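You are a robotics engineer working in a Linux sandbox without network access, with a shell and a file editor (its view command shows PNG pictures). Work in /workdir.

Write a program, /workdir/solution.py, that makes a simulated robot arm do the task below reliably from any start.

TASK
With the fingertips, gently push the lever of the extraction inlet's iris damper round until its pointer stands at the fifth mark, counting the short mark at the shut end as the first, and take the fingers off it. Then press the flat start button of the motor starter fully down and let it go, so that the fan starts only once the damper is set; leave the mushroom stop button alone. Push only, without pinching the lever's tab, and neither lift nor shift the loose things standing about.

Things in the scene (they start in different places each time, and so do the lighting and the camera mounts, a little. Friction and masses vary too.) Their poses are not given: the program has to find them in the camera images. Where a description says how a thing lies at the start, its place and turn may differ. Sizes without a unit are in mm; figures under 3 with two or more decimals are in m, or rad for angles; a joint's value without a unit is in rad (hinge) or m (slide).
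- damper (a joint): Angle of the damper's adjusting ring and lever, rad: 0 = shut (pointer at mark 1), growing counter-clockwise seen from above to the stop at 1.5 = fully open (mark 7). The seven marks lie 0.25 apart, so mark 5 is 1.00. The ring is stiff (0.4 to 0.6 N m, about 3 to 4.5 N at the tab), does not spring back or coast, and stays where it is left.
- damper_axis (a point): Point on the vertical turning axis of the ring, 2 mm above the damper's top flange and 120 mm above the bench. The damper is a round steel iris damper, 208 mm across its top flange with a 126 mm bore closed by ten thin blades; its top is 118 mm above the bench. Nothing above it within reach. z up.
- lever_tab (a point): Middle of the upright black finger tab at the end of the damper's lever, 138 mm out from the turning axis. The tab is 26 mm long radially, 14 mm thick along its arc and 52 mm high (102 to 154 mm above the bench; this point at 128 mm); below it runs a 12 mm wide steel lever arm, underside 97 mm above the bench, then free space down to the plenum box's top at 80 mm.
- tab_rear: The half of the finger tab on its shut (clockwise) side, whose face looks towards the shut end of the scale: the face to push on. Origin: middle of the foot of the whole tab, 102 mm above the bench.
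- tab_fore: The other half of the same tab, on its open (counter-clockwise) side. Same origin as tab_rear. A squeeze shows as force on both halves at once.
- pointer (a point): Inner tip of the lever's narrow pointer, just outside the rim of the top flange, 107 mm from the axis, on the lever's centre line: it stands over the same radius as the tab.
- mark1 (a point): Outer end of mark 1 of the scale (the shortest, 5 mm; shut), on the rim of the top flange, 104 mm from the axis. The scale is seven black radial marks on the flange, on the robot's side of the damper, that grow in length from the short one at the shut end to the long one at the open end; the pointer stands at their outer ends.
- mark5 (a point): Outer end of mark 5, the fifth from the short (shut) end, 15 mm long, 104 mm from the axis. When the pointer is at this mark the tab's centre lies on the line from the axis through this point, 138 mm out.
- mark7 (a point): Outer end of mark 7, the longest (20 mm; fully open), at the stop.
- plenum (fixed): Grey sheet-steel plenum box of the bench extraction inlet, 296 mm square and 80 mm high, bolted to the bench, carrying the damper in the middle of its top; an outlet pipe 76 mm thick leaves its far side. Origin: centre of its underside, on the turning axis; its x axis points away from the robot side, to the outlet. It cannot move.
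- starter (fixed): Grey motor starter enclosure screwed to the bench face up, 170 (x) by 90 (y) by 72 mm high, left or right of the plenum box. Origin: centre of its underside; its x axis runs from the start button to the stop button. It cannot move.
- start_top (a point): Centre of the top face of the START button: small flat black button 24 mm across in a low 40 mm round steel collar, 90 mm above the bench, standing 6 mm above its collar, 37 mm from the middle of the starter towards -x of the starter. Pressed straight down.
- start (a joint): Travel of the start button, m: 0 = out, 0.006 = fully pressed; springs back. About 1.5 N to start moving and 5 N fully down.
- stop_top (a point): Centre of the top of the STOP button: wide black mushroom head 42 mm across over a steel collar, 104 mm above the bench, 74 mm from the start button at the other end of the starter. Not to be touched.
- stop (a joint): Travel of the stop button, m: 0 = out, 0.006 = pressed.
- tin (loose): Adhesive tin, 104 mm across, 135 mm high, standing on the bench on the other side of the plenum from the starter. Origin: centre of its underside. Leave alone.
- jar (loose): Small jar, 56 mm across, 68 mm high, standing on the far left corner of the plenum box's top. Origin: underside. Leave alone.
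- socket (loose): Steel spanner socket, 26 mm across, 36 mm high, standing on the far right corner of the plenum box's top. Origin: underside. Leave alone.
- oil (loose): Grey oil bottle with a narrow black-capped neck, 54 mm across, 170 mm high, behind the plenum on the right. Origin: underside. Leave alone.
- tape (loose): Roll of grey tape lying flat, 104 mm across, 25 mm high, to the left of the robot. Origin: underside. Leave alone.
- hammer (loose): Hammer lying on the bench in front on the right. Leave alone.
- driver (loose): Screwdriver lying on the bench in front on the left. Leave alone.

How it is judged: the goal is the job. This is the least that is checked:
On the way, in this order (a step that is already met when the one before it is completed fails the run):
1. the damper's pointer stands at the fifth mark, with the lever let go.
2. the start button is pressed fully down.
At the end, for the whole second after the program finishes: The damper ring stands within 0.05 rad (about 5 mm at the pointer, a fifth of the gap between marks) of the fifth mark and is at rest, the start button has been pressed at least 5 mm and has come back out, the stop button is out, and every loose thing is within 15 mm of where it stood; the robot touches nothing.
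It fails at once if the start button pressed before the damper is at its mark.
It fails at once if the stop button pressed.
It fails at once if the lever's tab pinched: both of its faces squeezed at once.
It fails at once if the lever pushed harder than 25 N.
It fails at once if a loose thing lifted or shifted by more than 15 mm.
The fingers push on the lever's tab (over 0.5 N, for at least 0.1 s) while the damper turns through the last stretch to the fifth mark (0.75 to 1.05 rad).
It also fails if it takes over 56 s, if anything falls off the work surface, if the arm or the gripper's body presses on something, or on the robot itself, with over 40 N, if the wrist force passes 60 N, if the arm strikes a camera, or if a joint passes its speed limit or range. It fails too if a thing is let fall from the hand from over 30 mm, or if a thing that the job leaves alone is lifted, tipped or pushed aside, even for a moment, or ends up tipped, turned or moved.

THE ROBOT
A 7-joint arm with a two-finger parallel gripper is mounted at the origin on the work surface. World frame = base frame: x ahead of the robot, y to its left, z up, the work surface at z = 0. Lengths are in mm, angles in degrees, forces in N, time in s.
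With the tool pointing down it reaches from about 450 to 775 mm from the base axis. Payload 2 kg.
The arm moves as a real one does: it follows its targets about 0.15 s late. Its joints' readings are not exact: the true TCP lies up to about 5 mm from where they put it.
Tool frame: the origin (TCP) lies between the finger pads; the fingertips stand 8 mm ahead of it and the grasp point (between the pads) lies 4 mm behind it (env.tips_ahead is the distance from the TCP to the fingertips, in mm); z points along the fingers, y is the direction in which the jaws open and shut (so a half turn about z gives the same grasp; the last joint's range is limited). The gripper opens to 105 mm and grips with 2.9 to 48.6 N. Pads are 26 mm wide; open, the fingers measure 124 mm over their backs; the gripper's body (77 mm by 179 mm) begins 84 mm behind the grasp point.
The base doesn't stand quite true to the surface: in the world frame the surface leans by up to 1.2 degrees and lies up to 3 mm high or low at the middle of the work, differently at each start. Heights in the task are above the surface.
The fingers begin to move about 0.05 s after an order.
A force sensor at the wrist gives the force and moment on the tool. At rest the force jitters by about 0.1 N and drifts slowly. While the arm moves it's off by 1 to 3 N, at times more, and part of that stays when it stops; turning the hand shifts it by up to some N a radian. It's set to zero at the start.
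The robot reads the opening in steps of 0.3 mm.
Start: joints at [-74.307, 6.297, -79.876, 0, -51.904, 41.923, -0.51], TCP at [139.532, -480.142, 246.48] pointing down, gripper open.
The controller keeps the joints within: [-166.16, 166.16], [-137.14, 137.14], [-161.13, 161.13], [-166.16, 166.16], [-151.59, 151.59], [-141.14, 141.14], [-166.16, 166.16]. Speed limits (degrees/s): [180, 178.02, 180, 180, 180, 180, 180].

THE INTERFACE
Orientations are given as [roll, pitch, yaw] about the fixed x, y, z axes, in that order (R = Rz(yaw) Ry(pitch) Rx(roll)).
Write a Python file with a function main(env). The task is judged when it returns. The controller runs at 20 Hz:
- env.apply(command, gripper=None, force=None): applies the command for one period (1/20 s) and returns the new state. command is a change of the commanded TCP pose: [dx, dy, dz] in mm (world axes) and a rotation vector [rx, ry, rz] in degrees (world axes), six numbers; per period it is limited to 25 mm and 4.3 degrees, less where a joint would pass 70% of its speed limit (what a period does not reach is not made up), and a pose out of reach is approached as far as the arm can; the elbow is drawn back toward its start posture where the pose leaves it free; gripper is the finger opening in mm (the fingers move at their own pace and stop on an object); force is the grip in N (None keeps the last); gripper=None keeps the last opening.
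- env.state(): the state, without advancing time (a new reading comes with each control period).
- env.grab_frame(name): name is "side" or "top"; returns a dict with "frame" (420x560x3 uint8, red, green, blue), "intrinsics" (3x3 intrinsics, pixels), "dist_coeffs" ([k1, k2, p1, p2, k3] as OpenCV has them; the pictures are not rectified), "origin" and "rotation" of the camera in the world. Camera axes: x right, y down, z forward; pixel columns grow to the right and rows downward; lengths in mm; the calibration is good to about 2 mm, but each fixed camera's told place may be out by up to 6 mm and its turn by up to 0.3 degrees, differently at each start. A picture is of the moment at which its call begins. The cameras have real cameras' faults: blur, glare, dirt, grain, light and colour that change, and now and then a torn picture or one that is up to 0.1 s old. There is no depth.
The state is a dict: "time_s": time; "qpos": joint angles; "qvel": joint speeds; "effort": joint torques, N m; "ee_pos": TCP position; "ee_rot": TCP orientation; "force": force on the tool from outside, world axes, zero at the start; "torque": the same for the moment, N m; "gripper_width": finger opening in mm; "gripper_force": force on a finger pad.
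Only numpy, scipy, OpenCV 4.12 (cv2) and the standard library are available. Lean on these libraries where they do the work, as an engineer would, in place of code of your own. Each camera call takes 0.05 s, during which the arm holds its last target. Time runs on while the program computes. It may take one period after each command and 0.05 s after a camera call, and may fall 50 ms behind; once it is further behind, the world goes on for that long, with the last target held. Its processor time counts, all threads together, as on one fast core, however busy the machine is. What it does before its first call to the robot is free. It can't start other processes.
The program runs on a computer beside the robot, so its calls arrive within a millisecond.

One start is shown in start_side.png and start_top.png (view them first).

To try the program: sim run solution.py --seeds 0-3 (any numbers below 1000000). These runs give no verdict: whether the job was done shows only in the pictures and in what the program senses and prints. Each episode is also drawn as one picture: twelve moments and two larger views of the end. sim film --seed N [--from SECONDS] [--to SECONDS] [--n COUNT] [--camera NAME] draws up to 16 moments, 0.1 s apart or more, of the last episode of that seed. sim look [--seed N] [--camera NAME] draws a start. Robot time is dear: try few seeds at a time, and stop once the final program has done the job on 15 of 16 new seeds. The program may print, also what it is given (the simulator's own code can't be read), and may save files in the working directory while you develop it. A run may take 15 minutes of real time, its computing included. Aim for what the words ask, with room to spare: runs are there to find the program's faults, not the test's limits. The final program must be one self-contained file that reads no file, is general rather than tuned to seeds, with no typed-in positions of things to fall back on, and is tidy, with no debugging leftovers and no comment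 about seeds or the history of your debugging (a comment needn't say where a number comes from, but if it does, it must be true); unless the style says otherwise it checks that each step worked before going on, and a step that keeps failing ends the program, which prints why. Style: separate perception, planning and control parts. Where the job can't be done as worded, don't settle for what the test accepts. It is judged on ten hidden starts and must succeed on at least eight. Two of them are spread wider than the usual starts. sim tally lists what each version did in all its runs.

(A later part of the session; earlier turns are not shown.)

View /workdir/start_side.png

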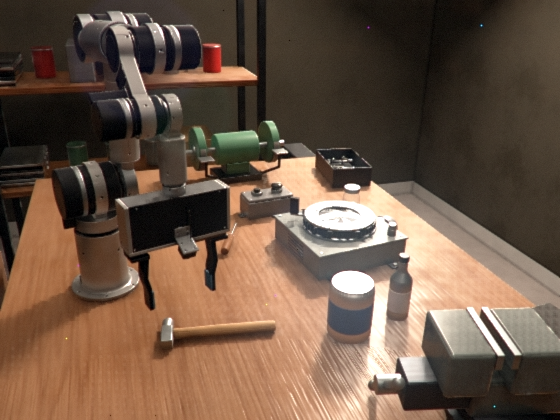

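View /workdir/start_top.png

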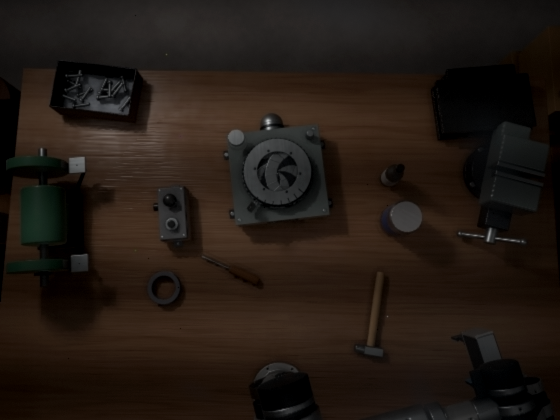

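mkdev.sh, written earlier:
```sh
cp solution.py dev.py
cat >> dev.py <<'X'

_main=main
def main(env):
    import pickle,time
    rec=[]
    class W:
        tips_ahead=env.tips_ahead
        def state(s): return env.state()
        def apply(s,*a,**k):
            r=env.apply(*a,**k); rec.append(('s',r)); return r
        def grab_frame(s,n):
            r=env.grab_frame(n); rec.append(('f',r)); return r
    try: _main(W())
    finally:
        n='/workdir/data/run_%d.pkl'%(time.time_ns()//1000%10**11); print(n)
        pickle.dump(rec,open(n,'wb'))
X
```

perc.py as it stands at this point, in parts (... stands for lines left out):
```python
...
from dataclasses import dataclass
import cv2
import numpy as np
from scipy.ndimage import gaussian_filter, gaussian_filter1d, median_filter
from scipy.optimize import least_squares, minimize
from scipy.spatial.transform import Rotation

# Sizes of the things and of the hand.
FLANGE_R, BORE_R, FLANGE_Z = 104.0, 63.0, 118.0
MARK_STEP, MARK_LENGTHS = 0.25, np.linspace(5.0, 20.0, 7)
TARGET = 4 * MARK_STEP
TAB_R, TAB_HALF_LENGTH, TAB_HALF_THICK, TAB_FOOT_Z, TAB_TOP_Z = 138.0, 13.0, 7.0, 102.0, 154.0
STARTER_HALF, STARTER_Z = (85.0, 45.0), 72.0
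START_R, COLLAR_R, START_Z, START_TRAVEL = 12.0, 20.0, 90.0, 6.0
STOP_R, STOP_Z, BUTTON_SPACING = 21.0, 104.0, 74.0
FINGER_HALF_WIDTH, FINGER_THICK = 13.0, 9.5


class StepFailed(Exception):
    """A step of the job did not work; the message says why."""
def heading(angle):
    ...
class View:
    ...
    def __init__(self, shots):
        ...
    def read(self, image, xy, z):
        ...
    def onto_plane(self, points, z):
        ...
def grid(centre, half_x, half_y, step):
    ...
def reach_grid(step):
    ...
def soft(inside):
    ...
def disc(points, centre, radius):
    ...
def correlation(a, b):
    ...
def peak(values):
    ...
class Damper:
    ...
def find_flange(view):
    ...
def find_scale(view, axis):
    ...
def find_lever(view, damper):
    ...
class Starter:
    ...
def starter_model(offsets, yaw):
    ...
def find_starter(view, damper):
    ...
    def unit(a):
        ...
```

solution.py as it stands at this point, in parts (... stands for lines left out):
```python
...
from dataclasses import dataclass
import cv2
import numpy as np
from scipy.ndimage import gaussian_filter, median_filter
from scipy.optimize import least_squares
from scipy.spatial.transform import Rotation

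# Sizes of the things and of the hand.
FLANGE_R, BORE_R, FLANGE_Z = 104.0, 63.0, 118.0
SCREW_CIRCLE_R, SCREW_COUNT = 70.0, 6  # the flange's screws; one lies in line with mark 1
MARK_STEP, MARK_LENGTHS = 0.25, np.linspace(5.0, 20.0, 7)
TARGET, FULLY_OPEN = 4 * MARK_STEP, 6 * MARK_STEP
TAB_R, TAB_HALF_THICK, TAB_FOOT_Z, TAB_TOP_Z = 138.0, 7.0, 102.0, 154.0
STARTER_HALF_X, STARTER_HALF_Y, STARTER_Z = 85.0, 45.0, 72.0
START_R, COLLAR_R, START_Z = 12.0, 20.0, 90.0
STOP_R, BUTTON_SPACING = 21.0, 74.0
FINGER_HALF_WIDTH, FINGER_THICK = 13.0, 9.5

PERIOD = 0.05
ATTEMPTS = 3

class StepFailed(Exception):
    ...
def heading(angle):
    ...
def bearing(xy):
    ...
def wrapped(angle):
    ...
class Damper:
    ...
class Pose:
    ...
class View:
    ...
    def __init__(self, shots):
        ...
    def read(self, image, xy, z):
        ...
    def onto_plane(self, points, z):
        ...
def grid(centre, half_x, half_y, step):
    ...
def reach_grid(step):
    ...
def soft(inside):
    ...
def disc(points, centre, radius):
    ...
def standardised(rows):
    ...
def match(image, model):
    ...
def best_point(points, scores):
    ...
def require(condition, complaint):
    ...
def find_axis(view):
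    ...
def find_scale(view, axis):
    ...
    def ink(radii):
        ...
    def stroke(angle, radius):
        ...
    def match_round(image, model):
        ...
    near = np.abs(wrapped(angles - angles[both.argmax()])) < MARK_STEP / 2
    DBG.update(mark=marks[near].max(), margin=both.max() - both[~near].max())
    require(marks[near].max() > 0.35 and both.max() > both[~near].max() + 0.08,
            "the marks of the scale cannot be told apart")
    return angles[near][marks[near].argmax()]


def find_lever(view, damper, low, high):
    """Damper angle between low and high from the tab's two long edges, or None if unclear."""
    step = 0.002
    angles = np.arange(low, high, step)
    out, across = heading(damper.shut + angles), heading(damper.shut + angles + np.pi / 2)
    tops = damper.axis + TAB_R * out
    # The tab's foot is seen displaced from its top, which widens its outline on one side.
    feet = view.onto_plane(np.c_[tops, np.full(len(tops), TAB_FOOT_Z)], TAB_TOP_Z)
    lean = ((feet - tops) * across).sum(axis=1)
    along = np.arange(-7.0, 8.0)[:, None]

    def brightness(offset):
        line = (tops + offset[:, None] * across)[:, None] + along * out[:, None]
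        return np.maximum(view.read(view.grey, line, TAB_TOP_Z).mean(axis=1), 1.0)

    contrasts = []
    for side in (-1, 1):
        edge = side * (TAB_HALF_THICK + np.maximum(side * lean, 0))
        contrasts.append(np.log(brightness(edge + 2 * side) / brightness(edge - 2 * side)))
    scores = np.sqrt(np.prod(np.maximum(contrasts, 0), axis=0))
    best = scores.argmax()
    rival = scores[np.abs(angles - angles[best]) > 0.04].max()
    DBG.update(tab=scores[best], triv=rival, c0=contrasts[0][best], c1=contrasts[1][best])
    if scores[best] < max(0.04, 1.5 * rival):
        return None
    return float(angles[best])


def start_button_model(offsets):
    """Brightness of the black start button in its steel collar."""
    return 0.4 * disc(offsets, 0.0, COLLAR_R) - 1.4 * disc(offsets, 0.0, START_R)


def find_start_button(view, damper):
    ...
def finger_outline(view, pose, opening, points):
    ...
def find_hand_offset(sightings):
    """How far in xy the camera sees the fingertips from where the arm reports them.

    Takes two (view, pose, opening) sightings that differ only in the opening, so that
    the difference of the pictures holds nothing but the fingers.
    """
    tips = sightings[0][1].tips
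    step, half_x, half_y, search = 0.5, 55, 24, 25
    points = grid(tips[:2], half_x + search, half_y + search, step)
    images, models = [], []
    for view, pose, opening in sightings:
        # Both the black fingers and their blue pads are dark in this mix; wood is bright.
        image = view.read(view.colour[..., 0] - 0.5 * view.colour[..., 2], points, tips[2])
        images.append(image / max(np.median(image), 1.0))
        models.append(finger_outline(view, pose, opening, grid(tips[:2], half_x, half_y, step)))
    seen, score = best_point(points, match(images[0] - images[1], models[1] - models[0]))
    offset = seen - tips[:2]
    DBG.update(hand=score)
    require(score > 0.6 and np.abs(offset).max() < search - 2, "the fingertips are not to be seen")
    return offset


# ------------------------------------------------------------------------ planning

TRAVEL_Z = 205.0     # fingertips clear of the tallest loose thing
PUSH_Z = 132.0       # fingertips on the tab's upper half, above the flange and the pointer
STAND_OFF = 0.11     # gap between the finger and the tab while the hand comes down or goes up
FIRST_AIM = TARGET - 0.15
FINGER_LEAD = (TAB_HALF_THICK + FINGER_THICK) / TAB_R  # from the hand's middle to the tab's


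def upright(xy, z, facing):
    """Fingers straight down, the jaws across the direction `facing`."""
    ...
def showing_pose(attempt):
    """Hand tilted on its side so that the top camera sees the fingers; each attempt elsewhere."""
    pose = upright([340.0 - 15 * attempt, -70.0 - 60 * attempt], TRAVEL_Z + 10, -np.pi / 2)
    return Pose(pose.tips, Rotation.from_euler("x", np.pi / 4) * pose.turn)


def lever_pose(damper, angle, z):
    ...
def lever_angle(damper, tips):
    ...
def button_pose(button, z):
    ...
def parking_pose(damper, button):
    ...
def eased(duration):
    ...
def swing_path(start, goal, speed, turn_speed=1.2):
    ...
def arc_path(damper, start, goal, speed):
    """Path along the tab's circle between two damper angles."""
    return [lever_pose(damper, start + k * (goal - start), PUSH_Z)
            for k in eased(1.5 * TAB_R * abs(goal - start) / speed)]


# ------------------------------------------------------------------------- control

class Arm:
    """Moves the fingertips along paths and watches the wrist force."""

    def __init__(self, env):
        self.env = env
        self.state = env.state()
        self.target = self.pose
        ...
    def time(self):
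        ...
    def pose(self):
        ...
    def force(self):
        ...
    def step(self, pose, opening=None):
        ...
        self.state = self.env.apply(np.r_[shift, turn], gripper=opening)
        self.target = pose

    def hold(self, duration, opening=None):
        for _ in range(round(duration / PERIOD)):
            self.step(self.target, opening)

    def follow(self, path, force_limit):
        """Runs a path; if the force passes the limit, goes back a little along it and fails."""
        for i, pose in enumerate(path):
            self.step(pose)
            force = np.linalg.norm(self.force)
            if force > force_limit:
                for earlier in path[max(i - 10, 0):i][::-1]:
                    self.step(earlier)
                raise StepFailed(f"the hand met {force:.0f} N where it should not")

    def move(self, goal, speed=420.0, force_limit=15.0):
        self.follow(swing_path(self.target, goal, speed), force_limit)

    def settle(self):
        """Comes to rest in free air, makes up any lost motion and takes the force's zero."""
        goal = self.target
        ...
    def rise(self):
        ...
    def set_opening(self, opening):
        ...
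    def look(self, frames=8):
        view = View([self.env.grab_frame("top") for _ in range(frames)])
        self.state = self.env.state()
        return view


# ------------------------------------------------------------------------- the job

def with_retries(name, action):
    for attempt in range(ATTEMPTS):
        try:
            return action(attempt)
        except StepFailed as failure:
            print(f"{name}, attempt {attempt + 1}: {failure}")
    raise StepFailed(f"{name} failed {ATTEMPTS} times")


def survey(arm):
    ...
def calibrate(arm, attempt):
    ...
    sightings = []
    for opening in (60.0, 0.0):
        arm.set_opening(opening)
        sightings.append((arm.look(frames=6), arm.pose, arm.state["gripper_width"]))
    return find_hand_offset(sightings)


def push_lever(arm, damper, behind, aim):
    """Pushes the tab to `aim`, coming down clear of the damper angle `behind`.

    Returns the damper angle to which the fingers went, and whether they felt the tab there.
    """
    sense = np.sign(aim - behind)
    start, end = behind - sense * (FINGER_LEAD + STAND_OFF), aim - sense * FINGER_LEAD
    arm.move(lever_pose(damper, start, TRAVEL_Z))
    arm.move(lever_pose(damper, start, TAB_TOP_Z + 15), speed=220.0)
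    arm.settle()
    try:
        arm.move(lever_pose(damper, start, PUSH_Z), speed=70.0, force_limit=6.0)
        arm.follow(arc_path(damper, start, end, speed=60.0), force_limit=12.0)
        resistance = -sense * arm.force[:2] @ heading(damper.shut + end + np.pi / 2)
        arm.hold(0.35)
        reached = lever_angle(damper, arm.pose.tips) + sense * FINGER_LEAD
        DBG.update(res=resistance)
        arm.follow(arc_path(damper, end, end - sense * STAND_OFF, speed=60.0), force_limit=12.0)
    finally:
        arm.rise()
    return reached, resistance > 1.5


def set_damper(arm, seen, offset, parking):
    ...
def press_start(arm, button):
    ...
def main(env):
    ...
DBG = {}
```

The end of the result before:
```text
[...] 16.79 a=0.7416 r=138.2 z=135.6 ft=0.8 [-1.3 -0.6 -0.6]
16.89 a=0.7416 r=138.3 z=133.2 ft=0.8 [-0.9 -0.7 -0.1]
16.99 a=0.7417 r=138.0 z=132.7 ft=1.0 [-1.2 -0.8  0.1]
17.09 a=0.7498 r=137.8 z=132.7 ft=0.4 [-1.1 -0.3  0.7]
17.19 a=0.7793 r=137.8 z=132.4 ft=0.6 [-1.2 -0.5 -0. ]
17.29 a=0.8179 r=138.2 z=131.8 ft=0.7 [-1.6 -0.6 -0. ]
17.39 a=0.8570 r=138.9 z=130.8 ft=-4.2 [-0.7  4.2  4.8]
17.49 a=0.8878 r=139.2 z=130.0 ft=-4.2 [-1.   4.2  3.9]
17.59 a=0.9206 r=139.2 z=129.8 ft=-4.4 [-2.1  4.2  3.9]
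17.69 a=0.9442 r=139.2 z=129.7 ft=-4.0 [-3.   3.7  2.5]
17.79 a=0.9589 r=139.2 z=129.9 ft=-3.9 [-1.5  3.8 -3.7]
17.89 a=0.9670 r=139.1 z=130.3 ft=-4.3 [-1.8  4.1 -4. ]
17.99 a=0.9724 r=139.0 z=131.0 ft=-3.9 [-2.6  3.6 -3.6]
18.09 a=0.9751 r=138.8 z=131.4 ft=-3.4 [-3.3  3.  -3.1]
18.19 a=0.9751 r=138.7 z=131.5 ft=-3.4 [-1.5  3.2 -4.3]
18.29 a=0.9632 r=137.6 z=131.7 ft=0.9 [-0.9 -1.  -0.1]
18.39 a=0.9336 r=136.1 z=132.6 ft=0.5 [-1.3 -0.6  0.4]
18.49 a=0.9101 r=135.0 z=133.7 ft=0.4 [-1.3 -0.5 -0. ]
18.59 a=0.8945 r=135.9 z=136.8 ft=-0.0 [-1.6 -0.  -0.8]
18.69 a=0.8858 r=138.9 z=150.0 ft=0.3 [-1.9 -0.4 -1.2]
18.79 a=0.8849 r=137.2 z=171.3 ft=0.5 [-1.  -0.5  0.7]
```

```bash
cd /workdir; cat > t3.py <<'E'
import pickle,glob,cv2,numpy as np,solution as P
d=pickle.load(open(sorted(glob.glob('data/cap*'))[3],'rb'))
T=[]
for z in (160,190,220):
  row=[]
  for k in('top','side'):
    v=P.View(d[k]);g=P.grid(np.array([550,-600]),300,250,1.)
    im=np.clip(v.read(v.colour,g,z)[...,::-1],0,255).astype(np.uint8).copy()
    for x in range(0,601,50):cv2.line(im,(x,0),(x,500),(0,255,0) if x==300 else (90,90,0))
    for y in range(0,501,50):cv2.line(im,(0,y),(600,y),(0,255,0) if y==250 else (90,90,0))
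    row.append(im)
  T.append(cv2.vconcat(row))
cv2.imwrite('z.png',cv2.hconcat(T))
E
python3 t3.py
```

View /workdir/z.png

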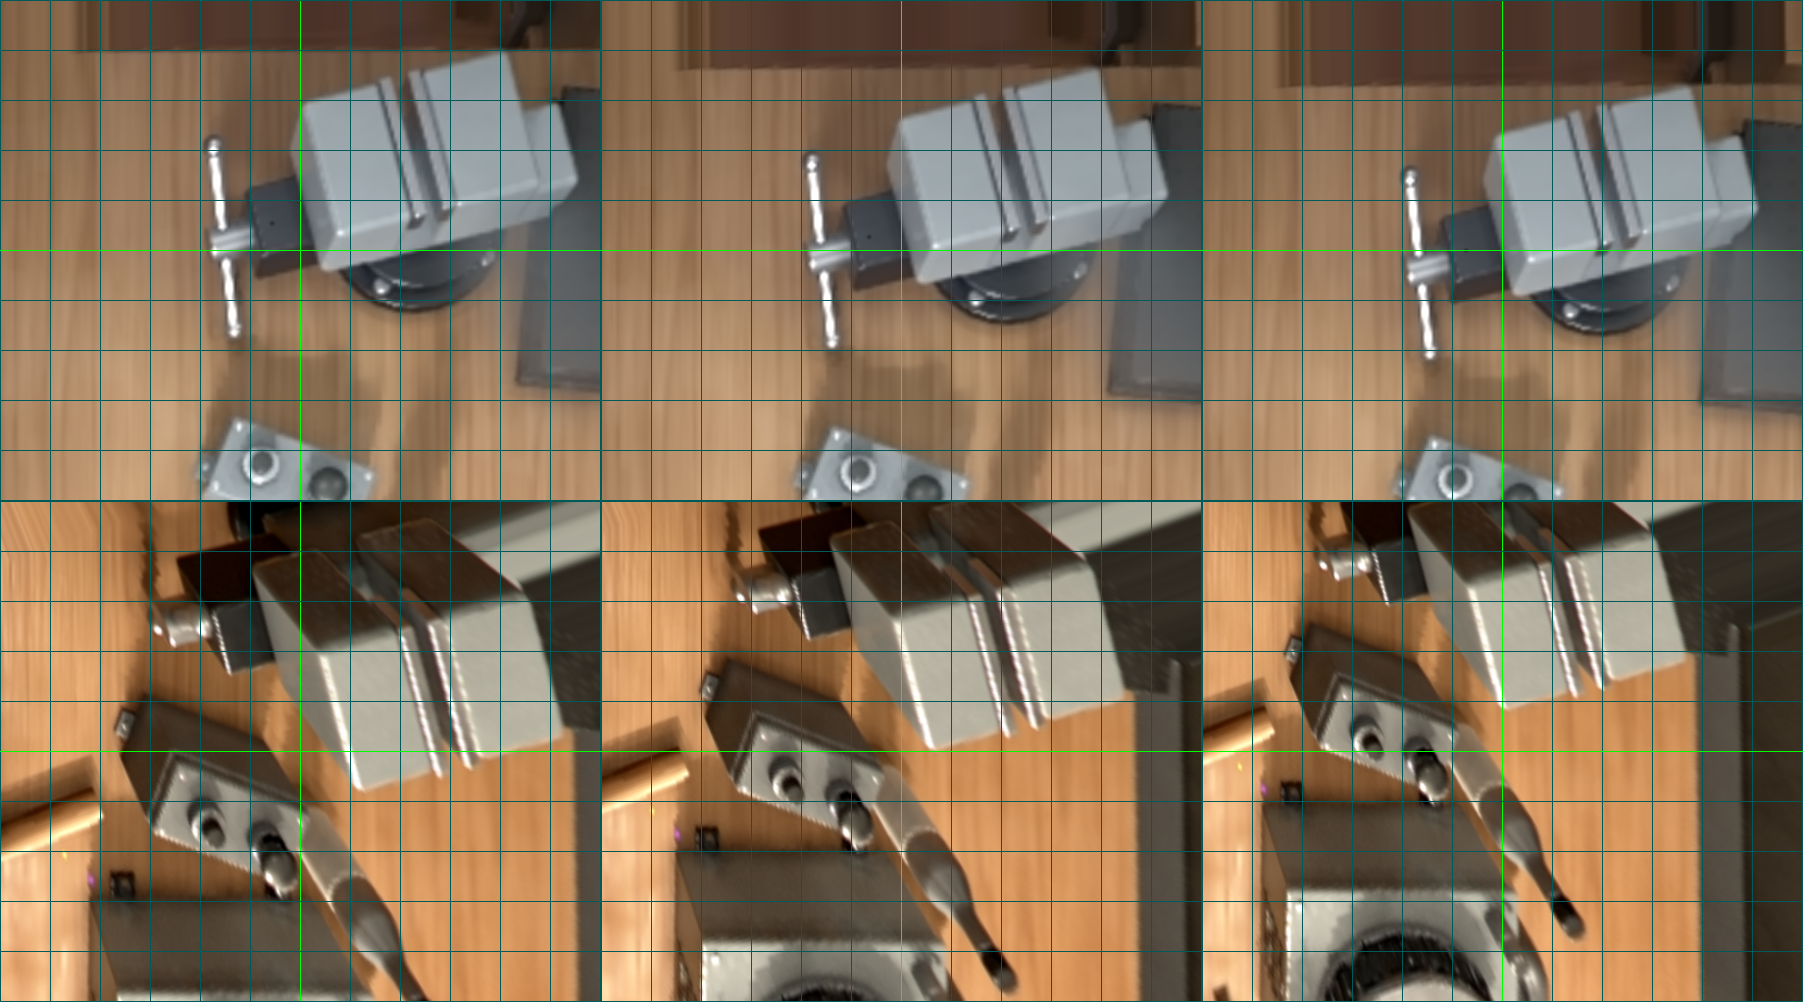

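```bash
cd /workdir; python3 - <<'E'
s=open('solution.py').read()
i=s.index('def push_lever')
s=s[:i]+'''def push_lever(arm, damper, behind, aim, speed):
    """Pushes the tab to `aim`, coming down clear of the damper angle `behind`.

    Returns the damper angle at which the fingers left the tab, or None if they did not feel it.
    """
    sense = np.sign(aim - behind)
    start, end = behind - sense * (FINGER_LEAD + STAND_OFF), aim - sense * FINGER_LEAD
    against = -sense * heading(damper.shut + end + np.pi / 2)

    def reached():
        return lever_angle(damper, arm.pose.tips) + sense * FINGER_LEAD

    arm.move(lever_pose(damper, start, TRAVEL_Z))
    arm.move(lever_pose(damper, start, TAB_TOP_Z + 15), speed=220.0)
    arm.settle()
    arm.move(lever_pose(damper, start, PUSH_Z), speed=70.0, force_limit=7.0)
    arm.follow(arc_path(damper, start, end, speed))
    resistance = arm.force[:2] @ against
    arm.hold(0.25)
    # Friction in the joints can leave the hand a little short; creep on until it is there.
    for _ in range(20):
        if sense * (aim - reached()) < 0.004:
            break
        end += sense * 0.0015
        arm.follow([lever_pose(damper, end, PUSH_Z)])
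    arm.hold(0.15)
    angle = reached()
    DBG.update(res=resistance)
    arm.follow(arc_path(damper, end, end - sense * STAND_OFF, speed=60.0))
    return angle if resistance > 1.5 else None


def read_lever(arm, damper, expected):
    """Damper angle from the camera, sought round the expected angle if there is one."""
    low, high = (-0.1, FULLY_OPEN + 0.1) if expected is None else (expected - 0.12, expected + 0.12)
    for frames in (8, 14):
        angle = find_lever(arm.look(frames), damper, low, high)
        if angle is not None:
            return angle
    require(expected is not None, "the lever was neither felt nor seen")
    print("The tab is unclear in the picture; going by where the fingers felt it.")
    return expected


def set_damper(arm, seen, offset, parking):
    """Pushes the lever short of the mark, then onto it, reading the tab after each push.

    The first push starts from beyond the shut end, which is clear wherever the lever stands.
    """
    damper = Damper(seen.axis - offset, seen.shut)
    angle, goal, speed = 0.0, FIRST_AIM, 55.0
    bias = 0.0  # the angle the camera reads less the angle the fingers feel
    for _ in range(1 + ATTEMPTS):
        try:
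            felt = push_lever(arm, damper, angle - bias, goal - bias, speed)
        except StepFailed as failure:
            print(f"Push broken off: {failure}.")
            felt = None
        arm.rise()
        arm.move(parking)
        arm.settle()
        angle = read_lever(arm, seen, None if felt is None else felt + bias)
        print(f"Damper at {angle:.3f} rad; the fifth mark is at {TARGET:.3f}.")
        print(arm.time, felt, {k: round(float(v), 2) for k, v in DBG.items()})  # DBG
        if abs(angle - TARGET) < TOLERANCE:
            return
        if felt is not None:
            bias = angle - felt
        goal, speed = TARGET, 30.0
    raise StepFailed("the lever does not come to stand at the fifth mark")


def press_start(arm, button):
    """Presses the button to its stop and checks by feel that it went down and came back."""
    def creep(speed):
        arm.follow([button_pose(button, arm.target.tips[2] + speed * PERIOD)], force_limit=25.0)

    try:
        arm.move(button_pose(button, TRAVEL_Z))
        arm.move(button_pose(button, START_Z + 20), speed=200.0)
        arm.settle()
        top = arm.pose.tips[2]
        while arm.force[2] < PRESS_FORCE:
            require(arm.target.tips[2] > START_Z - 26, "the fingers found no button to press")
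            touching = arm.force[2] > TOUCH_FORCE
            if not touching:
                top = arm.pose.tips[2]
            creep(-5.0 if touching else -12.0)
        arm.hold(0.3)
        bottom = returned = arm.pose.tips[2]
        print(arm.time, top, bottom, arm.force.round(1))  # DBG
        while arm.target.tips[2] < top + 10:
            creep(12.0)
            if arm.force[2] > TOUCH_FORCE:
                returned = arm.pose.tips[2]
    finally:
        arm.rise()
    require(top - bottom > 0.8 * START_TRAVEL, f"the button gave only {top - bottom:.1f} mm")
    require(returned - bottom > 0.3 * START_TRAVEL, "the button was not felt to spring back")
    print(returned - bottom)  # DBG
    print(f"Start button pressed {top - bottom:.1f} mm to its stop and let go.")


def main(env):
    arm = Arm(env)
    try:
        damper, button = with_retries("The survey", lambda _: survey(arm))
        offset = with_retries("The calibration", lambda attempt: calibrate(arm, attempt))
        print(damper.axis.round(), damper.shut.round(2), button, offset)  # DBG
        set_damper(arm, damper, offset, parking_pose(damper, button))
        with_retries("The press", lambda _: press_start(arm, button - offset))
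    except StepFailed as failure:
        print(f"Stopped: {failure}.")
    arm.hold(0.3)
DBG = {}
'''
s=s.replace("START_R, COLLAR_R, START_Z = 12.0, 20.0, 90.0","START_R, COLLAR_R, START_Z, START_TRAVEL = 12.0, 20.0, 90.0, 6.0")
s=s.replace("def follow(self, path, force_limit):","def follow(self, path, force_limit=FORCE_LIMIT):").replace("speed=420.0, force_limit=15.0","speed=420.0, force_limit=FORCE_LIMIT")
s=s.replace("class Arm:","FORCE_LIMIT = 15.0\n\n\nclass Arm:")
s=s.replace("def with_retries","""TOLERANCE = 0.02     # on the damper's angle
TOUCH_FORCE = 1.0    # less than it takes to start the button moving
PRESS_FORCE = 9.0    # well over what it takes to hold the button fully down


def with_retries""")
s=s.replace('print(f"{name}, attempt {attempt + 1}: {failure}")','print(f"{name}, attempt {attempt + 1}: {failure}.")').replace('f"{name} failed','f"{name.lower()} failed')
s=s.replace("STAND_OFF = 0.11     # gap between the finger and the tab while","STAND_OFF = 0.11     # angle between the finger and the tab while")
open('work.py','w').write(s)
E
sed -i 's/cp solution.py/cp work.py/' mkdev.sh; sh mkdev.sh; sim run dev.py --seeds 102,103,116,137 2>&1 || true
```

```text
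seed 102: ran (31.77 s, 0.17 s of it while the program computed)
  peaks (forces smoothed over 0.04 s; joint_speed as a share of its limit): {'wrist_N': 12.28, 'joint_speed': 0.48}
  printed:
    [543. -45.] 2.04 [ 392. -414.] [8. 2.]
    Damper at 0.828 rad; the fifth mark is at 1.000.
    14.325 0.8483468250585618 {'mark': 0.94, 'margin': 0.69, 'st': 1.63, 'sriv': 1.2, 'hand': 0.94, 'res': 4.0, 'tab': 0.26, 'triv': 0.04, 'c0': 0.41, 'c1': 0.16}
    Damper at 1.013 rad; the fifth mark is at 1.000.
    22.975 1.020988636240572 {'mark': 0.94, 'margin': 0.69, 'st': 1.63, 'sriv': 1.2, 'hand': 0.94, 'res': 4.21, 'tab': 0.24, 'triv': 0.02, 'c0': 0.46, 'c1': 0.13}
    27.875 87.04180875301363 80.68890114898645 [-1.   3.  11.6]
    4.9392011596410725
    Start button pressed 6.4 mm to its stop and let go.
    /workdir/data/run_17804062071.pkl
seed 103: ran (42.77 s, 0.22 s of it while the program computed)
  peaks (forces smoothed over 0.04 s; joint_speed as a share of its limit): {'wrist_N': 12.74, 'joint_speed': 0.36}
  printed:
    [ 541. -109.] 2.83 [369.5 241. ] [2.  4.5]
    Damper at 0.809 rad; the fifth mark is at 1.000.
    15.7667 0.8510646657099162 {'mark': 0.96, 'margin': 0.69, 'st': 1.59, 'sriv': 0.93, 'hand': 0.73, 'res': 4.77, 'tab': 0.15, 'triv': 0.06, 'c0': 0.06, 'c1': 0.41}
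    Damper at 1.027 rad; the fifth mark is at 1.000.
    25.6667 1.0411389545493754 {'mark': 0.96, 'margin': 0.69, 'st': 1.59, 'sriv': 0.93, 'hand': 0.73, 'res': 4.15, 'tab': 0.1, 'triv': 0.06, 'c0': 0.04, 'c1': 0.26}
    Damper at 0.984 rad; the fifth mark is at 1.000.
    34.2667 1.012032105187185 {'mark': 0.96, 'margin': 0.69, 'st': 1.59, 'sriv': 0.93, 'hand': 0.73, 'res': 3.96, 'tab': 0.11, 'triv': 0.05, 'c0': 0.04, 'c1': 0.3}
    38.8667 90.011772709932 83.59268690909016 [-2.  -1.9 12.9]
    5.194478236776803
    Start button pressed 6.4 mm to its stop and let go.
    /workdir/data/run_17833071200.pkl
seed 116: ran (39.24 s, 0.14 s of it while the program computed)
  peaks (forces smoothed over 0.04 s; joint_speed as a share of its limit): {'wrist_N': 12.31, 'joint_speed': 0.46}
  printed:
    [570.  38.] 2.18 [ 292.5 -300. ] [-1.5  2.5]
    Damper at 0.815 rad; the fifth mark is at 1.000.
    14.4417 0.8469314303974161 {'mark': 0.94, 'margin': 0.62, 'st': 1.53, 'sriv': 1.06, 'hand': 0.89, 'res': 4.17, 'tab': 0.08, 'triv': 0.03, 'c0': 0.13, 'c1': 0.05}
    Damper at 1.023 rad; the fifth mark is at 1.000.
    23.0917 1.033220987908498 {'mark': 0.94, 'margin': 0.62, 'st': 1.53, 'sriv': 1.06, 'hand': 0.89, 'res': 4.3, 'tab': 0.08, 'triv': 0.0, 'c0': 0.24, 'c1': 0.03}
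    The tab is unclear in the picture; going by where the fingers felt it.
    Damper at 0.999 rad; the fifth mark is at 1.000.
    30.9417 1.0092914561163708 {'mark': 0.94, 'margin': 0.62, 'st': 1.53, 'sriv': 1.06, 'hand': 0.89, 'res': 4.6, 'tab': 0.05, 'triv': 0.04, 'c0': 0.15, 'c1': 0.02}
    35.3917 93.61875451938154 87.13272625862595 [-0.9  2.9 11.9]
    5.485551044875606
    Start button pressed 6.5 mm to its stop and let go.
    /workdir/data/run_17829526045.pkl
seed 137: ran (41.08 s, 0.18 s of it while the program computed)
  peaks (forces smoothed over 0.04 s; joint_speed as a share of its limit): {'wrist_N': 11.39, 'joint_speed': 0.3}
  printed:
    [566. -52.] 2.72 [316. 296.] [-1.   0.5]
    Damper at 0.806 rad; the fifth mark is at 1.000.
    14.6833 0.8515989258631415 {'mark': 0.97, 'margin': 0.71, 'st': 1.54, 'sriv': 0.92, 'hand': 0.92, 'res': 4.13, 'tab': 0.14, 'triv': 0.08, 'c0': 0.14, 'c1': 0.14}
    Damper at 1.058 rad; the fifth mark is at 1.000.
    23.5333 1.0455585050660188 {'mark': 0.97, 'margin': 0.71, 'st': 1.54, 'sriv': 0.92, 'hand': 0.92, 'res': 4.05, 'tab': 0.19, 'triv': 0.11, 'c0': 0.14, 'c1': 0.25}
    The tab is unclear in the picture; going by where the fingers felt it.
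    Damper at 1.003 rad; the fifth mark is at 1.000.
    32.5333 0.991329430433676 {'mark': 0.97, 'margin': 0.71, 'st': 1.54, 'sriv': 0.92, 'hand': 0.92, 'res': 3.86, 'tab': 0.06, 'triv': 0.04, 'c0': 0.05, 'c1': 0.07}
    37.2333 89.42295167450054 83.06064819047322 [-1.3 -2.5 11.2]
    5.68651549125569
    Start button pressed 6.4 mm to its stop and let go.
    /workdir/data/run_17830448006.pkl
seed 102 drawn, picture: /workdir/pics/film_12_102.png
seed 103 drawn, picture: /workdir/pics/film_12_103.png
seed 116 drawn, picture: /workdir/pics/film_12_116.png
seed 137 drawn, picture: /workdir/pics/film_12_137.png
4 run
```

```bash
cd /workdir; cat > lib.py <<'E'
import pickle,glob,cv2,numpy as np,work as P
def load(f):
    rec=pickle.load(open(f,'rb'));G=[];cur=[];last=None;S=[]
    for k,s in rec:
        if k=='f':cur.append(s)
        else:
            if cur:G.append((cur,last,S));cur=[];S=[]
            last=s;S.append(s)
    def pose(s):
        R=P.Rotation.from_euler('xyz',s['ee_rot'],degrees=True);return P.Pose(s['ee_pos']+R.apply([0,0,8]),R)
    v0=P.View(G[0][0]);ax=P.find_axis(v0);d=P.Damper(ax,P.find_scale(v0,ax))
    off=P.find_hand_offset([(P.View(g[0]),pose(g[1]),g[1]['gripper_width']) for g in G[1:3]])
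    dr=P.Damper(ax-off,d.shut);out=[];prev=0
    for sh,_,S in G[3:]:
        a=np.array([P.lever_angle(dr,s['ee_pos']) for s in S if s['ee_pos'][2]<144])
        if len(a)==0: continue
        felt=a.max()+P.FINGER_LEAD if a[0]<prev or prev==0 else a.min()-P.FINGER_LEAD
        prev=felt;out.append((P.View(sh),felt))
    return v0,d,out
def tile(v,d,a,marks=(),st=.3):
    g=P.grid(np.array([128,0]),42,48,st);an=d.shut+a
    im=v.read(v.colour,d.axis+g[...,:1]*P.heading(an)+g[...,1:]*P.heading(an+np.pi/2),154)[...,::-1];lo,hi=np.percentile(im,[.5,90])
    im=np.clip((im-lo)/(hi-lo)*235,0,255).astype(np.uint8).copy()
    for m,c in marks:
        for u in(125,151):
            for w in(-7,7): cv2.circle(im,(int((u-g[0,0,0])/st),int((w+(m-a)*u-g[0,0,1])/st)),2,c,-1)
    return im
E
cat > t4.py <<'E'
from lib import *
import sys
R=[]
for f in sorted(glob.glob('data/run*'))[int(sys.argv[1]):]:
    v0,d,out=load(f);row=[tile(v0,d,.92)]
    for v,felt in out:
        a=P.find_lever(v,d,felt-.12,felt+.12);row.append(tile(v,d,felt,[(felt,(0,255,0))]+([(a,(0,0,255))] if a else [])))
    R.append(cv2.hconcat(row+[row[0]*0]*(4-len(row))))
cv2.imwrite('z.png',cv2.vconcat(R))
E
python3 t4.py 0
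```

View /workdir/z.png

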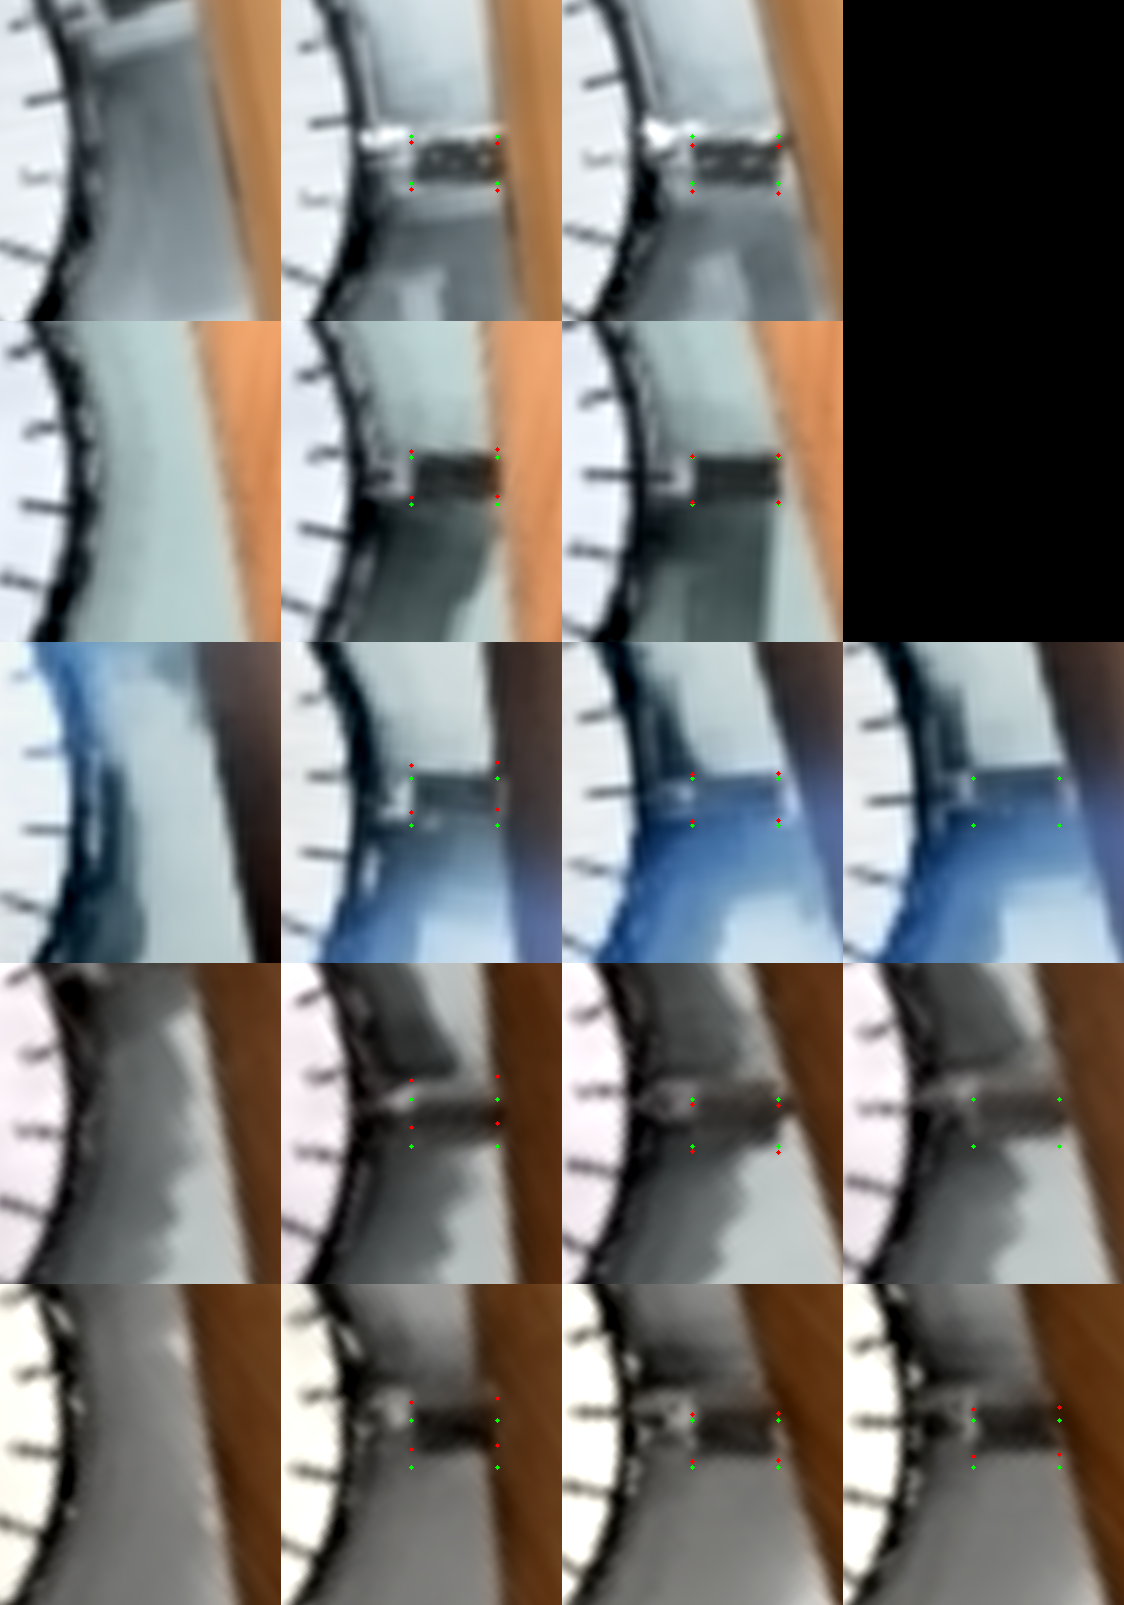

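```bash
cd /workdir; cat > t5.py <<'E'
from lib import *
import sys
def rd(view,damper,low,high,gap,half):
    angles=np.arange(low,high,.002);out,ac=P.heading(damper.shut+angles),P.heading(damper.shut+angles+np.pi/2)
    tops=damper.axis+138*out;al=np.arange(-10.,9)[:,None]
    b=lambda o:view.read(view.grey,(tops+o*ac)[:,None]+al*out[:,None],154).mean(1)
    c=[np.log(b(s*(half+gap))/b(s*(half-gap))) for s in(-1,1)]
    sc=np.sqrt(np.prod(np.maximum(c,0),0));i=sc.argmax()
    return angles[i],sc[i],sc[np.abs(angles-angles[i])>.04].max(),min(c[0][i],c[1][i])
H=[]
for f in sorted(glob.glob('data/run*')):
    v0,d,out=load(f);print(f)
    for v,felt in out:
        print('  %.3f'%felt,' | '.join('%+.3f %.2f %.2f %.2f'%(r[0]-felt,*r[1:]) for r in [rd(v,d,felt-.1,felt+.1,g,h) for g,h in((2,7),(3,7),(2,6.5))]))
    rec=[s for k,s in pickle.load(open(f,'rb')) if k=='f'];g=P.grid(np.array([340,-70]),80,60,.5)
    H.append(cv2.hconcat([np.clip(v.read(v.colour,g,215)[...,::-1],0,255).astype(np.uint8) for v in(P.View(rec[10:16]),P.View(rec[16:22]))]))
cv2.imwrite('z.png',cv2.vconcat(H))
E
python3 t5.py
```

View /workdir/z.png

```text
data/run_17612361170.pkl
  0.850 +0.004 0.39 0.00 0.34 | +0.004 0.49 0.00 0.43 | +0.004 0.43 0.00 0.37
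  0.975 +0.006 0.41 0.05 0.33 | +0.006 0.49 0.00 0.40 | +0.006 0.43 0.04 0.34
data/run_17804062071.pkl
  0.845 -0.010 0.29 0.03 0.18 | -0.008 0.34 0.07 0.20 | -0.008 0.28 0.05 0.18
  1.018 -0.004 0.25 0.02 0.13 | -0.006 0.31 0.04 0.18 | -0.006 0.26 0.03 0.14
data/run_17829526045.pkl
  0.847 -0.022 0.14 0.00 0.08 | -0.024 0.17 0.01 0.10 | -0.020 0.15 0.00 0.08
  1.033 -0.006 0.07 0.02 0.02 | +0.000 0.09 0.04 0.03 | -0.006 0.06 0.02 0.02
  1.009 -0.042 0.06 0.03 0.03 | -0.042 0.08 0.06 0.03 | -0.040 0.08 0.02 0.03
data/run_17830448006.pkl
  0.852 +0.000 0.29 0.00 0.26 | +0.000 0.37 0.00 0.33 | +0.000 0.29 0.00 0.26
  1.046 +0.000 0.19 0.11 0.15 | +0.000 0.24 0.13 0.19 | +0.002 0.17 0.11 0.13
  0.991 -0.018 0.28 0.00 0.24 | -0.016 0.34 0.00 0.30 | -0.016 0.28 0.00 0.23
data/run_17833071200.pkl
  0.852 -0.032 0.33 0.04 0.26 | -0.030 0.41 0.07 0.33 | -0.032 0.34 0.04 0.27
  1.042 -0.026 0.26 0.03 0.21 | -0.024 0.32 0.05 0.26 | -0.026 0.26 0.03 0.20
  1.012 -0.034 0.28 0.04 0.23 | -0.034 0.34 0.05 0.28 | -0.036 0.28 0.04 0.23
```

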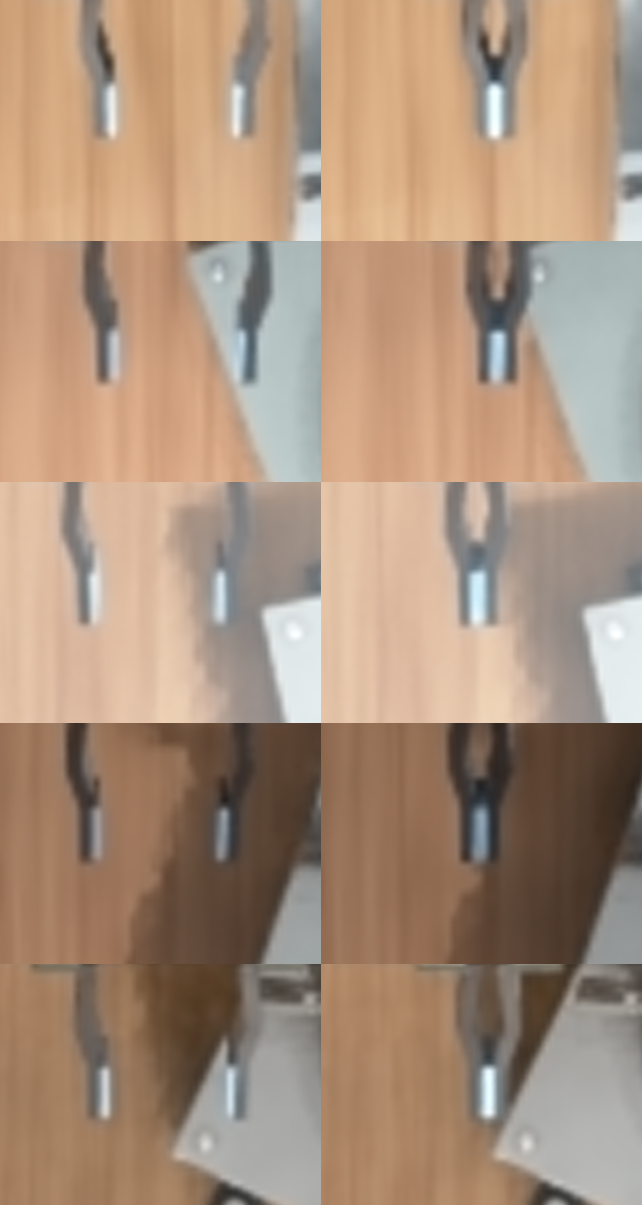

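```bash
cd /workdir; python3 - <<'E'
s=open('work.py').read()
def cut(a,b,new):
    global s
    i=s.index(a);j=s.index(b,i);s=s[:i]+new+s[j:]
cut('def find_lever','def start_button_model','''def find_lever(view, damper, low, high):
    """Damper angle between low and high from the tab's dark top face, or None if it is unclear.

    Both long edges must show, which tells the tab from the edge of a shadow.
    """
    angles = np.arange(low, high, 0.002)
    out, across = heading(damper.shut + angles), heading(damper.shut + angles + np.pi / 2)
    radii = TAB_R + np.arange(-10.0, 9.0)[:, None]

    def brightness(offset):
        lines = damper.axis + radii * out[:, None] + offset * across[:, None]
        return np.maximum(view.read(view.grey, lines, TAB_TOP_Z).mean(axis=1), 1.0)

    contrasts = np.array([np.log(brightness(side * (TAB_HALF_THICK + 2.5))
                                 / brightness(side * (TAB_HALF_THICK - 2.5))) for side in (-1, 1)])
    scores = np.sqrt(np.maximum(contrasts, 0).prod(axis=0))
    best = scores.argmax()
    rival = scores[np.abs(angles - angles[best]) > 0.04].max()
    DBG.update(tab=scores[best], triv=rival, cmin=contrasts[:, best].min(), raw=angles[best])
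    if contrasts[:, best].min() < 0.07 or scores[best] < 1.5 * rival:
        return None
    return float(angles[best])


''')
cut('    images, models = [], []','    offset = seen','''    images, model = [], 0
    for view, pose, opening in sightings:
        image = view.read(view.colour, points, tips[2])
        images.append(image / np.maximum(np.median(image[::4, ::4], axis=(0, 1)), 1.0))
        model += finger_outline(view, pose, opening, grid(tips[:2], half_x, half_y, step))
    seen, score = best_point(points, match(np.linalg.norm(images[0] - images[1], axis=-1), model))
''')
s=s.replace("TAB_R, TAB_HALF_THICK, TAB_FOOT_Z, TAB_TOP_Z = 138.0, 7.0, 102.0, 154.0","TAB_R, TAB_HALF_THICK, TAB_TOP_Z = 138.0, 7.0, 154.0")
s=s.replace("[340.0 - 15 * attempt, -70.0 - 60 * attempt]","[305.0, -80.0 - 50 * attempt]")
cut('def read_lever','def press_start','''def read_lever(arm, damper, felt):
    """Damper angle from the camera, sought round where it was felt; None if it is unclear."""
    low, high = (-0.1, FULLY_OPEN + 0.1) if felt is None else (felt - 0.09, felt + 0.09)
    for frames in (8, 14):
        angle = find_lever(arm.look(frames), damper, low, high)
        if angle is not None:
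            return angle
    return None


def set_damper(arm, seen_damper, offset, parking):
    """Pushes the lever short of the mark, then onto it, reading the tab after each push.

    The first push starts from beyond the shut end, which is clear wherever the lever stands.
    """
    damper = Damper(seen_damper.axis - offset, seen_damper.shut)
    angle, goal, speed = 0.0, FIRST_AIM, 55.0
    gaps, bias = [], 0.0  # angle seen less angle felt, for each push and on average
    for _ in range(1 + ATTEMPTS):
        try:
            felt = push_lever(arm, damper, angle - bias, goal - bias, speed)
        except StepFailed as failure:
            print(f"Push broken off: {failure}.")
            felt = None
        arm.rise()
        arm.move(parking)
        arm.settle()
        seen = read_lever(arm, seen_damper, felt)
        require(seen is not None or felt is not None, "the lever was neither felt nor seen")
        if seen is None:
            print("The tab is unclear in the picture; going by where the fingers felt it.")
        elif felt is not None:
            gaps.append(seen - felt)
            # The calibration, which expects no gap, weighs half as much as a picture.
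            bias = sum(gaps) / (len(gaps) + 0.5)
        angle = seen if felt is None else felt + bias
        print(f"Damper at {angle:.3f} rad; the fifth mark is at {TARGET:.3f}.")
        print(round(arm.time, 1), felt and round(felt, 3), {k: round(float(v), 3) for k, v in DBG.items()})  # DBG
        if abs(angle - TARGET) < TOLERANCE:
            return
        goal, speed = TARGET, 30.0
    raise StepFailed("the lever does not come to stand at the fifth mark")


''')
open('work.py','w').write(s)
E
cat > t6.py <<'E'
from lib import *
import sys
for f in sorted(glob.glob('data/run*'))[int(sys.argv[1]):]:
    v0,d,out=load(f);print(f,round(P.DBG['hand'],2),[ (round(felt,3),(lambda a:a and round(a-felt,3))(P.find_lever(v,d,felt-.09,felt+.09))) for v,felt in out])
E
python3 t6.py 0; python3 tp.py work | awk '{print $1,$(NF-9),$(NF-8),$(NF-5),$(NF-4),$(NF-3),$(NF-2)}' | column -c 200
```

```text
data/run_17612361170.pkl 0.84 [(np.float64(0.85), np.float64(0.004)), (np.float64(0.975), np.float64(0.006))]
data/run_17804062071.pkl 0.91 [(np.float64(0.847), np.float64(-0.01)), (np.float64(1.02), np.float64(-0.008))]
data/run_17829526045.pkl 0.88 [(np.float64(0.849), np.float64(-0.024)), (np.float64(1.034), None), (np.float64(1.007), None)]
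data/run_17830448006.pkl 0.85 [(np.float64(0.853), np.float64(0.0)), (np.float64(1.046), np.float64(0.002)), (np.float64(0.989), np.float64(-0.014))]
data/run_17833071200.pkl 0.72 [(np.float64(0.826), np.float64(-0.006)), (np.float64(1.022), np.float64(-0.006)), (np.float64(1.0), np.float64(-0.022))]
bash: column: command not found
```

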